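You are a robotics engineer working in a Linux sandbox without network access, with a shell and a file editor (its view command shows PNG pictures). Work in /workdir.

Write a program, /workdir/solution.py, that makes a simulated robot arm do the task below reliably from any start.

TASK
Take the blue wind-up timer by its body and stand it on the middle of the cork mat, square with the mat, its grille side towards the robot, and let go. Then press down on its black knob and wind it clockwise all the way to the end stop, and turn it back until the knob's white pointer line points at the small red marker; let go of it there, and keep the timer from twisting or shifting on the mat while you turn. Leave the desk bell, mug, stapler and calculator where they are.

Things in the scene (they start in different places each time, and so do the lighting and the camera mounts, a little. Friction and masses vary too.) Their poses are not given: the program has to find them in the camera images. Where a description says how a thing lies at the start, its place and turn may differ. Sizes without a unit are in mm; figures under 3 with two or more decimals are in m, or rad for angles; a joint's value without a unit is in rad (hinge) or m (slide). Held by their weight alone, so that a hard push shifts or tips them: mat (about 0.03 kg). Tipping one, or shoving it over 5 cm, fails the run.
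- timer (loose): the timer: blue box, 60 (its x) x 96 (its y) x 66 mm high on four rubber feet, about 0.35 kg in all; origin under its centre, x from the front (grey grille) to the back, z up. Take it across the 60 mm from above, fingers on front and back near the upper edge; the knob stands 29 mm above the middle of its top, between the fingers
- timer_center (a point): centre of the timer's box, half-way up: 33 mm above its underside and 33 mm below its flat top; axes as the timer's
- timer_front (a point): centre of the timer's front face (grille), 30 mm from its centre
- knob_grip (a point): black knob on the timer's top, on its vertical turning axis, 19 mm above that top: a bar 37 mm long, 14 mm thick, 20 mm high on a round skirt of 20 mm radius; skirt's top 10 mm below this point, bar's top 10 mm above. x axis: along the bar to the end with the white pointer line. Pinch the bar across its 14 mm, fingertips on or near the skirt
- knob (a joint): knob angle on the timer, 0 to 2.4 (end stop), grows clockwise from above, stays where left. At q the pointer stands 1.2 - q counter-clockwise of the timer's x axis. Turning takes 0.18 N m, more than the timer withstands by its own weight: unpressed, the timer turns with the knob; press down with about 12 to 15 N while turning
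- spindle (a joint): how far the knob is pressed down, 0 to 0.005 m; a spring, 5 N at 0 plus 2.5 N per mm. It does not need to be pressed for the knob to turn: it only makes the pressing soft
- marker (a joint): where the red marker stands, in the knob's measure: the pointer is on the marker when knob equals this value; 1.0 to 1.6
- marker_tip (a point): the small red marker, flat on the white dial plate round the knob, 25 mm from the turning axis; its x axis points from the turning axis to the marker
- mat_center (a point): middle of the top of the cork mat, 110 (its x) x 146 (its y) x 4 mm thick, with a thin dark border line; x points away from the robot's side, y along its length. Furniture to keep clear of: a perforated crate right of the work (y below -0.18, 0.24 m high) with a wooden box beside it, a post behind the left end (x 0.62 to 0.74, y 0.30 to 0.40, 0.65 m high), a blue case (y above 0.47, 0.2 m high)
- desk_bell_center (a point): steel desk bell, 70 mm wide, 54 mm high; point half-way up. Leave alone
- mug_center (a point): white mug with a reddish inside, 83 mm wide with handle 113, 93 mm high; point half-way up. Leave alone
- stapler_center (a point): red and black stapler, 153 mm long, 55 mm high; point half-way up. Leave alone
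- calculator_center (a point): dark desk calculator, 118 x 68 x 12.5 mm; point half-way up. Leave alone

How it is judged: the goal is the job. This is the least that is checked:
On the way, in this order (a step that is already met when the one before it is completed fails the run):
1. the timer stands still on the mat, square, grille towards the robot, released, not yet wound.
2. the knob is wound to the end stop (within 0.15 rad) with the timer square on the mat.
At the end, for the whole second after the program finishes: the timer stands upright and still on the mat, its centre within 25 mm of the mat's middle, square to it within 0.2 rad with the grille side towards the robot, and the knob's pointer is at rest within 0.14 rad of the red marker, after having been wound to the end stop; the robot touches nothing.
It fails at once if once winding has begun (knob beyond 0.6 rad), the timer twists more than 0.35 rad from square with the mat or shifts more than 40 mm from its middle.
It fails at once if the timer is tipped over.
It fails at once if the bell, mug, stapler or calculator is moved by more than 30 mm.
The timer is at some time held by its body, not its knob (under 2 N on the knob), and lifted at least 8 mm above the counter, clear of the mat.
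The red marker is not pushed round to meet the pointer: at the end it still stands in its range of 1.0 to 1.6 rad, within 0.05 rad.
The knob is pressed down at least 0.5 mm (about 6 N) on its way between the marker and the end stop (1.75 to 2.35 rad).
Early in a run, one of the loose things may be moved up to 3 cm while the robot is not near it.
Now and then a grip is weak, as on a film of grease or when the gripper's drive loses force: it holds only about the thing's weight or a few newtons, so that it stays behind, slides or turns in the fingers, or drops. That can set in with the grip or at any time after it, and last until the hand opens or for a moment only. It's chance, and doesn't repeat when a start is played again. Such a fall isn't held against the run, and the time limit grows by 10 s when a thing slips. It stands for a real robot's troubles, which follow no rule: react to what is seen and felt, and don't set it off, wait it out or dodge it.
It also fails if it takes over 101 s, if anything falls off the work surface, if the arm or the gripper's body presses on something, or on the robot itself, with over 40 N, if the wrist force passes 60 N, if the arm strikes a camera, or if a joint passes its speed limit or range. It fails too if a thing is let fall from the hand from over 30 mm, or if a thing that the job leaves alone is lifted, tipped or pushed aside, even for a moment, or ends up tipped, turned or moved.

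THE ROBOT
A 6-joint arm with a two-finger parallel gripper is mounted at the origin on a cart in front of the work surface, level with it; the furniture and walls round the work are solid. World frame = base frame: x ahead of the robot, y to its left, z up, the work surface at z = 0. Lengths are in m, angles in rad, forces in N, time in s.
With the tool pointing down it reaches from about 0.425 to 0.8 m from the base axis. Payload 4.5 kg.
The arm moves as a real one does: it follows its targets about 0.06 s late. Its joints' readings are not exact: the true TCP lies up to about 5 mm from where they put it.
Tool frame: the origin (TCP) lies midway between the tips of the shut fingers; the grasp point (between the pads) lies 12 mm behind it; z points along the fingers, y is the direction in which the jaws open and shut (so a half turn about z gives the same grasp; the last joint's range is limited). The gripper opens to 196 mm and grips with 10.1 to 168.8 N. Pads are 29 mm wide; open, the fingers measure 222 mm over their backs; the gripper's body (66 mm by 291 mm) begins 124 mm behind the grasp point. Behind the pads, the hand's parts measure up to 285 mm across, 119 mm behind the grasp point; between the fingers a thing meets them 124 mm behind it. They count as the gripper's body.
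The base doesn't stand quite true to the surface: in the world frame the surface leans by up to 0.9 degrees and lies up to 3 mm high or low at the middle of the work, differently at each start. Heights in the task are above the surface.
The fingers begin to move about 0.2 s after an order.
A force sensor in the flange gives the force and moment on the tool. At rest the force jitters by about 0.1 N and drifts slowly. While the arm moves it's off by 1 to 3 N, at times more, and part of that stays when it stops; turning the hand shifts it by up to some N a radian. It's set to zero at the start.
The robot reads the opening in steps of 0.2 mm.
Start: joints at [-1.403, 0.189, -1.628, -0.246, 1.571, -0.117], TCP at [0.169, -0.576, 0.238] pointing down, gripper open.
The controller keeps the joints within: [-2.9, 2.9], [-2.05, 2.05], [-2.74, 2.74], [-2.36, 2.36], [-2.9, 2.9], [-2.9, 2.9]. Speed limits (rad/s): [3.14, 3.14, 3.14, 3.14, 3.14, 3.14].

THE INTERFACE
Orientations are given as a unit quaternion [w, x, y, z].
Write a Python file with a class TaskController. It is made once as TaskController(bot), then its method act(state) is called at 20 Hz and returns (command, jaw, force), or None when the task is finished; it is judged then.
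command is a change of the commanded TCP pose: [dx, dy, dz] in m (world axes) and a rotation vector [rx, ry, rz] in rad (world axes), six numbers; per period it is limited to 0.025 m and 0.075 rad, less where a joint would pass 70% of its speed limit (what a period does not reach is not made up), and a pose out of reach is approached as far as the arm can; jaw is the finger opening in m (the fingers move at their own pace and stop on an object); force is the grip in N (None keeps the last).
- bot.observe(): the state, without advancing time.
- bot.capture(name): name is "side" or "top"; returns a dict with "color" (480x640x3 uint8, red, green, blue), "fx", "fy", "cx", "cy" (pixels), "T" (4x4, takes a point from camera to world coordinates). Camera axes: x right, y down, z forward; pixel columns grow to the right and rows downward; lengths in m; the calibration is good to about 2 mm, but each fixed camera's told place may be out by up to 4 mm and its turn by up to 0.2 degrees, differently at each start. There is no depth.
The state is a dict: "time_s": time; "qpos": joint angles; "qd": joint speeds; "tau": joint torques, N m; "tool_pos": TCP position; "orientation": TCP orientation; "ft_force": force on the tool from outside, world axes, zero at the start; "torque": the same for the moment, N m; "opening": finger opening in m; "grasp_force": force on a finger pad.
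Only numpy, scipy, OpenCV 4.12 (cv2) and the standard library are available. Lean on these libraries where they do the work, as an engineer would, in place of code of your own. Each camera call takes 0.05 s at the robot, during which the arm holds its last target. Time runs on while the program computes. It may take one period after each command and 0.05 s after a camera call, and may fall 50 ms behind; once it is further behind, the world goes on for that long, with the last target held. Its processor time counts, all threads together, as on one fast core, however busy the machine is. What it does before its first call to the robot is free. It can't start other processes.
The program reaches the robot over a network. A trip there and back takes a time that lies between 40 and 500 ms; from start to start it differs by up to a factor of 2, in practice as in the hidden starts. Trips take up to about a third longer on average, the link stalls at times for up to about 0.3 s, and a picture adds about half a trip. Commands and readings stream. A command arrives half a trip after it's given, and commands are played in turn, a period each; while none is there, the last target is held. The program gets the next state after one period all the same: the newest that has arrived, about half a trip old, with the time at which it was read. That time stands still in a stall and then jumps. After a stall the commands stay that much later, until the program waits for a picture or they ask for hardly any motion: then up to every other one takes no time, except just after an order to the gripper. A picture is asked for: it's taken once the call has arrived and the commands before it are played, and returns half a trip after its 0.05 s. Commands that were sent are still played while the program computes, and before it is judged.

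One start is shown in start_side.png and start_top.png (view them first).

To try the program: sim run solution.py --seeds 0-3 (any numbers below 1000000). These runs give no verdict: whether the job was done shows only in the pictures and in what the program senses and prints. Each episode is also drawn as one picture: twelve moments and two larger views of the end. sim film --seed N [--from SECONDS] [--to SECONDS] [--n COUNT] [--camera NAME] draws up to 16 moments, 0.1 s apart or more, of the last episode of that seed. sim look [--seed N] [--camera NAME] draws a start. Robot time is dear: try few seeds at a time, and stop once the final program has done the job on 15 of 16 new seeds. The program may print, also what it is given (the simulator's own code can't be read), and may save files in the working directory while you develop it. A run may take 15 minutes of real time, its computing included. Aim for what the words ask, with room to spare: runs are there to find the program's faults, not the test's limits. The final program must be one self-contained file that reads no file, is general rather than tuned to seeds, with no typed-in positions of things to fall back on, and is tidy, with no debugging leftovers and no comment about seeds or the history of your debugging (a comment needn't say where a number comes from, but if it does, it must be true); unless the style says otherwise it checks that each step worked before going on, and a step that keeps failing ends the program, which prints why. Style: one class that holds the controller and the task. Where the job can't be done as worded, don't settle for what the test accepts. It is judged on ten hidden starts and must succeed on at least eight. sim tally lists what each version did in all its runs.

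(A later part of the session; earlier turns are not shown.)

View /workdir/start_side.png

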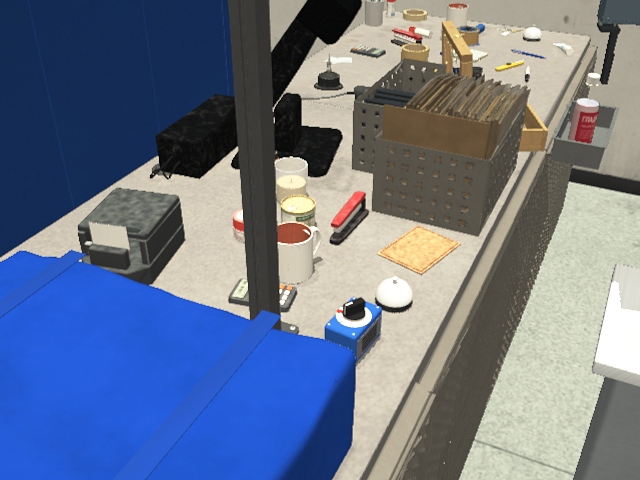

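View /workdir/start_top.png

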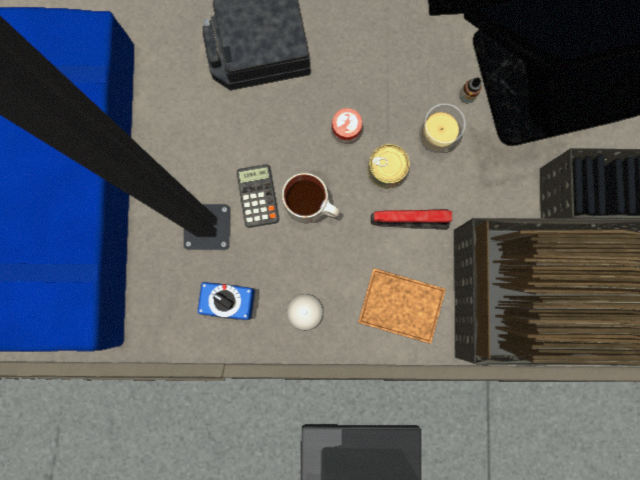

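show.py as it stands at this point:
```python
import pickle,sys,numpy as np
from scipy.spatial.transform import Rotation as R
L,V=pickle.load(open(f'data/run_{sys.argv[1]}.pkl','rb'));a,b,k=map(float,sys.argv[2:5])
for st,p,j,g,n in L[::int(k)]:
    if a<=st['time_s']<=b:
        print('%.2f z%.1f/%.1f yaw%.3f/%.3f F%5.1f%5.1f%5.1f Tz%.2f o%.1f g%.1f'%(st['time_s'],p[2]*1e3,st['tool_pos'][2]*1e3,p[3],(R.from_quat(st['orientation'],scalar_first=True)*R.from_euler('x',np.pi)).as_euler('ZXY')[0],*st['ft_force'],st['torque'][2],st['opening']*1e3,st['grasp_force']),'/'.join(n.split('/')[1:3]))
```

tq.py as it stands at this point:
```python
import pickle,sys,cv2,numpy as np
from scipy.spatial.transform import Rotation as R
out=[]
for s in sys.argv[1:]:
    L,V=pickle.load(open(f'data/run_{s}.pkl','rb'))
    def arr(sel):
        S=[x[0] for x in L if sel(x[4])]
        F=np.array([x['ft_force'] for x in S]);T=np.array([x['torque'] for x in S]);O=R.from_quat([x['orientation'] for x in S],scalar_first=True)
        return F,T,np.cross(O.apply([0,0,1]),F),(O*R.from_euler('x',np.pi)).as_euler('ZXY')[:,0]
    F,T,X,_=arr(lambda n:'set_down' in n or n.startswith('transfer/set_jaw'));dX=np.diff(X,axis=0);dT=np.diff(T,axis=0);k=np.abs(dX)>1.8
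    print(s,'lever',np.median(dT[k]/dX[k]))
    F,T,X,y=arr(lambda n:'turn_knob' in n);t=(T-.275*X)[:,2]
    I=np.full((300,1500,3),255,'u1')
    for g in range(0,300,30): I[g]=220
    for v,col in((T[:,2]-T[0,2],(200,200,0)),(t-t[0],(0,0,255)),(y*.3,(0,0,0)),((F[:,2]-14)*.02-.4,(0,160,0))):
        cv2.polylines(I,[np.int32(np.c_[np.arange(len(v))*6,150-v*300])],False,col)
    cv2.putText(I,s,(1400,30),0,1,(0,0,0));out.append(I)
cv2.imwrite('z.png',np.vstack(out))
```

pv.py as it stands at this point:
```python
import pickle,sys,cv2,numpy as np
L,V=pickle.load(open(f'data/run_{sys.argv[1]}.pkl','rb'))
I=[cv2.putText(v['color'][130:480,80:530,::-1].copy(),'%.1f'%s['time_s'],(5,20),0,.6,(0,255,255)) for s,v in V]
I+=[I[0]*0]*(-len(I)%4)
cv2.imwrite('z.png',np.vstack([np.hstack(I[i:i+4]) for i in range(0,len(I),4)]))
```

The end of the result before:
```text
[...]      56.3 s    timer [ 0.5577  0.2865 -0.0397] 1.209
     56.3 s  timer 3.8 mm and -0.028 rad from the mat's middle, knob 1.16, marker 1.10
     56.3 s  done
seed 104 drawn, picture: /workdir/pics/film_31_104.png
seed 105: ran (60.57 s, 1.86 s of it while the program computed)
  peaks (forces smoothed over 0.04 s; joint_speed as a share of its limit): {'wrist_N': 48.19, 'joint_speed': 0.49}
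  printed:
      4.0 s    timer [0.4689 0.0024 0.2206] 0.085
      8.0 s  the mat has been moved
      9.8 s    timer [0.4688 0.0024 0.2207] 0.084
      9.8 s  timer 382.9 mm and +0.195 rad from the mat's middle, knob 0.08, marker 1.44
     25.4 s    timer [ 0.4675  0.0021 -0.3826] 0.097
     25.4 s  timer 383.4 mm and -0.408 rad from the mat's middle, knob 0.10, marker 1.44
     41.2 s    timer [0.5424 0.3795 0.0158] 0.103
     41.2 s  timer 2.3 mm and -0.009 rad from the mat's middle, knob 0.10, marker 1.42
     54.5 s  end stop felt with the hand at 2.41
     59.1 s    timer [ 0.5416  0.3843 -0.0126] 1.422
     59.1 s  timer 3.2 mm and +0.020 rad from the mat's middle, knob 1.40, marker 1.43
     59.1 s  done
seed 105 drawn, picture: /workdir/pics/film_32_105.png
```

```bash
cd /workdir; python3 - <<'E'
import pickle,numpy as np,os
L,V=pickle.load(open('data/run_105.pkl','rb'))
t=max(L,key=lambda x:np.linalg.norm(x[0]['ft_force']));print(t[0]['time_s'],t[1],t[4],flush=True)
os.system(f"python3 show.py 105 {t[0]['time_s']-.8} {t[0]['time_s']+.8} 2")
E
python3 show.py 103 33 34.6 3; python3 show.py 103 57 67 5; python3 tq.py 100 101 102 103 104; mv z.png z2.png; python3 pv.py 103
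```

View /workdir/z.png

View /workdir/z2.png

```text
22.6667 [0.46884488 0.00235601 0.04030339 1.19149238 0.         0.        ] transfer/set_jaw/pause
21.93 z43.0/45.6 yaw1.191/1.191 F -4.2 -7.6 -3.1 Tz-0.13 o59.8 g34.9 set_down/lower
22.04 z42.1/44.7 yaw1.191/1.191 F -4.8 -7.5 -2.9 Tz-0.14 o59.8 g34.9 set_down/lower
22.16 z41.0/43.6 yaw1.191/1.191 F -4.3 -7.4 -2.6 Tz-0.13 o59.8 g34.9 set_down/lower
22.25 z40.5/43.1 yaw1.191/1.191 F -4.0 -7.1 -2.7 Tz-0.14 o59.8 g34.9 set_down/lower
22.36 z39.4/42.0 yaw1.191/1.191 F -4.4 -7.4 -3.1 Tz-0.14 o59.8 g34.9 set_down/lower
22.45 z38.6/41.2 yaw1.191/1.191 F -5.6 -6.3  0.0 Tz-0.12 o59.8 g34.9 set_down/lower
22.55 z40.3/41.1 yaw1.191/1.191 F-16.8 -4.7 18.8 Tz-0.11 o59.8 g34.9 set_jaw/pause
22.65 z40.3/41.0 yaw1.191/1.191 F-30.2 -2.7 42.2 Tz-0.12 o59.8 g35.0 set_jaw/pause
22.67 z40.3/41.0 yaw1.191/1.191 F-31.7 -2.7 44.9 Tz-0.10 o59.8 g35.0 set_jaw/pause
22.67 z40.3/41.0 yaw1.191/1.191 F-31.7 -2.7 44.9 Tz-0.10 o59.8 g35.0 set_jaw/pause
22.95 z40.3/40.9 yaw1.191/1.192 F -6.3 -7.0 -1.0 Tz-0.10 o62.4 g0.0 set_jaw/pause
23.03 z40.3/40.5 yaw1.191/1.192 F -4.9 -7.8 -0.1 Tz-0.13 o71.0 g0.0 set_jaw/pause
23.13 z40.3/40.5 yaw1.191/1.192 F -5.0 -7.8  0.2 Tz-0.10 o72.7 g0.0 set_jaw/pause
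23.25 z40.3/40.5 yaw1.191/1.192 F -4.9 -7.9 -0.0 Tz-0.11 o72.9 g0.0 set_jaw/pause
23.36 z45.2/40.4 yaw1.191/1.192 F -4.9 -7.4  0.5 Tz-0.11 o72.9 g0.0 move/follow
23.44 z59.1/40.5 yaw1.191/1.192 F -4.7 -7.6  0.4 Tz-0.11 o72.9 g0.0 move/follow
33.03 z45.0/47.1 yaw1.680/1.680 F -4.7  1.8  0.2 Tz0.12 o72.9 g0.0 take/lower
33.17 z45.0/45.2 yaw1.680/1.680 F -5.1  1.8  0.1 Tz0.12 o72.9 g0.0 take/lower
33.30 z45.0/45.2 yaw1.680/1.680 F -5.1  1.7  0.2 Tz0.14 o72.9 g0.0 take/set_jaw
33.48 z45.0/45.2 yaw1.680/1.680 F -5.6  1.7  0.2 Tz0.12 o72.9 g0.0 take/set_jaw
33.63 z45.0/45.2 yaw1.680/1.680 F -5.2  1.7 -0.4 Tz0.12 o72.9 g0.0 take/set_jaw
33.77 z45.0/45.2 yaw1.680/1.680 F -7.7  1.5  0.9 Tz0.14 o60.0 g10.1 take/set_jaw
33.92 z45.0/45.2 yaw1.680/1.680 F -5.5  1.6  1.1 Tz0.13 o60.0 g10.1 take/set_jaw
34.08 z45.0/45.3 yaw1.680/1.680 F -5.1  2.0  0.2 Tz0.12 o60.0 g10.1 take/set_jaw
34.23 z45.0/45.3 yaw1.680/1.680 F -5.3  2.1 -0.3 Tz0.13 o60.0 g17.0 take/set_jaw
34.37 z45.0/45.3 yaw1.680/1.680 F -5.0  1.7 -0.2 Tz0.12 o60.0 g17.0 take/set_jaw
34.52 z45.0/45.3 yaw1.680/1.680 F -5.3  2.1 -1.1 Tz0.14 o60.0 g17.0 set_jaw/pause
57.07 z81.0/84.8 yaw1.158/1.158 F -3.2  1.7 -0.0 Tz0.10 o17.1 g0.4 press_knob/lower
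57.32 z78.4/82.3 yaw1.158/1.158 F -3.4  2.7  0.7 Tz0.10 o17.1 g0.5 press_knob/lower
57.56 z76.1/79.9 yaw1.158/1.158 F -3.1  2.9  0.4 Tz0.10 o17.1 g0.6 press_knob/lower
57.79 z77.4/77.7 yaw1.158/1.158 F -6.1  2.2  7.2 Tz0.13 o17.1 g4.1 press_knob/weigh
58.06 z77.4/77.7 yaw1.158/1.158 F -3.7  2.2  7.1 Tz0.11 o17.1 g4.7 press_knob/weigh
58.33 z73.3/77.7 yaw1.158/1.158 F -4.2  2.0  7.4 Tz0.11 o17.1 g4.7 press_knob/set_jaw
58.57 z73.3/75.1 yaw1.158/1.158 F -8.8  1.8 13.0 Tz0.10 o17.1 g7.1 press_knob/set_jaw
58.83 z73.3/75.4 yaw1.158/1.158 F -5.9  1.3 13.0 Tz0.17 o14.0 g26.5 press_knob/set_jaw
59.08 z73.3/75.4 yaw1.158/1.158 F -5.8  1.0 13.2 Tz0.20 o14.0 g26.5 press_knob/weigh
59.33 z73.3/75.4 yaw1.158/1.158 F -5.2  0.8 13.2 Tz0.19 o14.0 g26.5 press_knob/weigh
59.58 z72.3/75.4 yaw1.158/1.158 F -6.3  1.1 13.2 Tz0.20 o14.0 g26.5 press_knob/weigh
59.83 z72.3/74.8 yaw1.158/1.158 F -7.7  1.5 14.6 Tz0.20 o14.0 g26.5 press_knob/weigh
60.08 z72.3/74.8 yaw1.130/1.158 F -8.0  1.3 14.3 Tz0.18 o14.0 g26.5 turn_knob/follow
60.33 z72.3/74.8 yaw1.048/1.137 F -7.0  1.1 13.7 Tz0.26 o14.0 g26.7 turn_knob/follow
60.57 z72.3/74.8 yaw0.917/1.086 F -6.6  0.9 13.8 Tz0.28 o14.0 g26.8 turn_knob/follow
60.83 z72.3/74.9 yaw0.742/0.963 F -4.3  0.9 13.9 Tz0.27 o14.0 g26.8 turn_knob/follow
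61.08 z72.2/75.0 yaw0.532/0.800 F -3.5  1.4 13.2 Tz0.26 o14.0 g26.7 turn_knob/follow
61.33 z72.2/75.1 yaw0.299/0.608 F -0.7  0.8 13.8 Tz0.24 o14.0 g26.6 turn_knob/follow
61.58 z72.1/75.1 yaw0.053/0.381 F -2.1  1.2 12.7 Tz0.23 o14.0 g26.6 turn_knob/follow
61.83 z72.1/75.0 yaw-0.193/0.130 F -1.3  0.9 13.9 Tz0.18 o14.0 g26.5 turn_knob/follow
62.07 z72.1/75.0 yaw-0.426/-0.101 F -1.0  0.6 14.3 Tz0.20 o14.0 g26.4 turn_knob/follow
62.33 z72.1/74.9 yaw-0.636/-0.355 F -1.0 -0.2 13.6 Tz0.19 o14.0 g26.3 turn_knob/follow
62.58 z72.1/74.9 yaw-0.811/-0.573 F -1.0  1.4 13.8 Tz0.16 o14.0 g26.1 turn_knob/follow
62.83 z72.0/74.9 yaw-0.942/-0.760 F -1.7 -0.3 14.7 Tz0.17 o14.0 g26.1 turn_knob/follow
63.07 z72.0/74.8 yaw-1.024/-0.897 F -2.4 -1.5 14.8 Tz0.17 o14.0 g26.1 turn_knob/follow
63.31 z72.0/74.8 yaw-1.052/-0.995 F -1.3 -0.5 13.9 Tz0.17 o14.0 g25.8 turn_knob/follow
63.57 z72.0/74.8 yaw-1.052/-1.046 F -2.2 -1.0 14.4 Tz0.18 o14.0 g25.9 turn_knob/average
63.83 z72.0/74.8 yaw-1.055/-1.050 F -1.9 -1.6 14.0 Tz0.18 o14.0 g25.9 turn_knob
64.08 z72.0/74.8 yaw-1.070/-1.051 F -2.4 -1.5 14.1 Tz0.18 o14.0 g25.9 turn_knob
64.29 z72.0/74.8 yaw-1.085/-1.064 F -2.8 -1.7 14.3 Tz0.15 o14.0 g25.9 turn_knob
64.58 z72.0/74.8 yaw-1.100/-1.074 F -2.1 -1.0 13.9 Tz0.16 o14.0 g25.6 turn_knob
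64.81 z72.0/74.8 yaw-1.115/-1.085 F -1.8 -1.5 14.8 Tz0.18 o14.0 g25.9 turn_knob
65.08 z72.0/74.8 yaw-1.130/-1.101 F -2.4 -1.5 14.5 Tz0.17 o14.0 g25.9 turn_knob
65.33 z72.0/74.7 yaw-1.145/-1.116 F -2.4 -1.6 14.7 Tz0.17 o14.0 g25.9 turn_knob
65.58 z72.0/74.7 yaw-1.148/-1.131 F -2.2 -0.9 14.5 Tz0.16 o14.0 g25.9 turn_knob/average
65.83 z72.0/74.7 yaw-1.148/-1.146 F -2.1 -0.6 14.6 Tz0.16 o14.0 g25.9 turn_knob/average
66.07 z75.8/74.7 yaw-1.148/-1.146 F -1.7 -1.0 14.2 Tz0.16 o14.0 g25.9 move/follow
66.33 z77.0/76.5 yaw-1.148/-1.146 F  2.2  0.1 10.7 Tz0.11 o14.0 g25.9 set_jaw/pause
66.58 z77.0/77.7 yaw-1.148/-1.146 F -2.0 -1.0  6.3 Tz-0.02 o16.0 g4.0 set_jaw/pause
66.83 z77.0/77.5 yaw-1.148/-1.146 F -2.2 -0.9  8.0 Tz-0.00 o18.0 g4.1 set_jaw/pause
100 lever 0.31289962604528226
101 lever 0.3570427537254638
102 lever 0.24861473250813398
103 lever 0.34777753985199755
104 lever 0.17727037188454187
```

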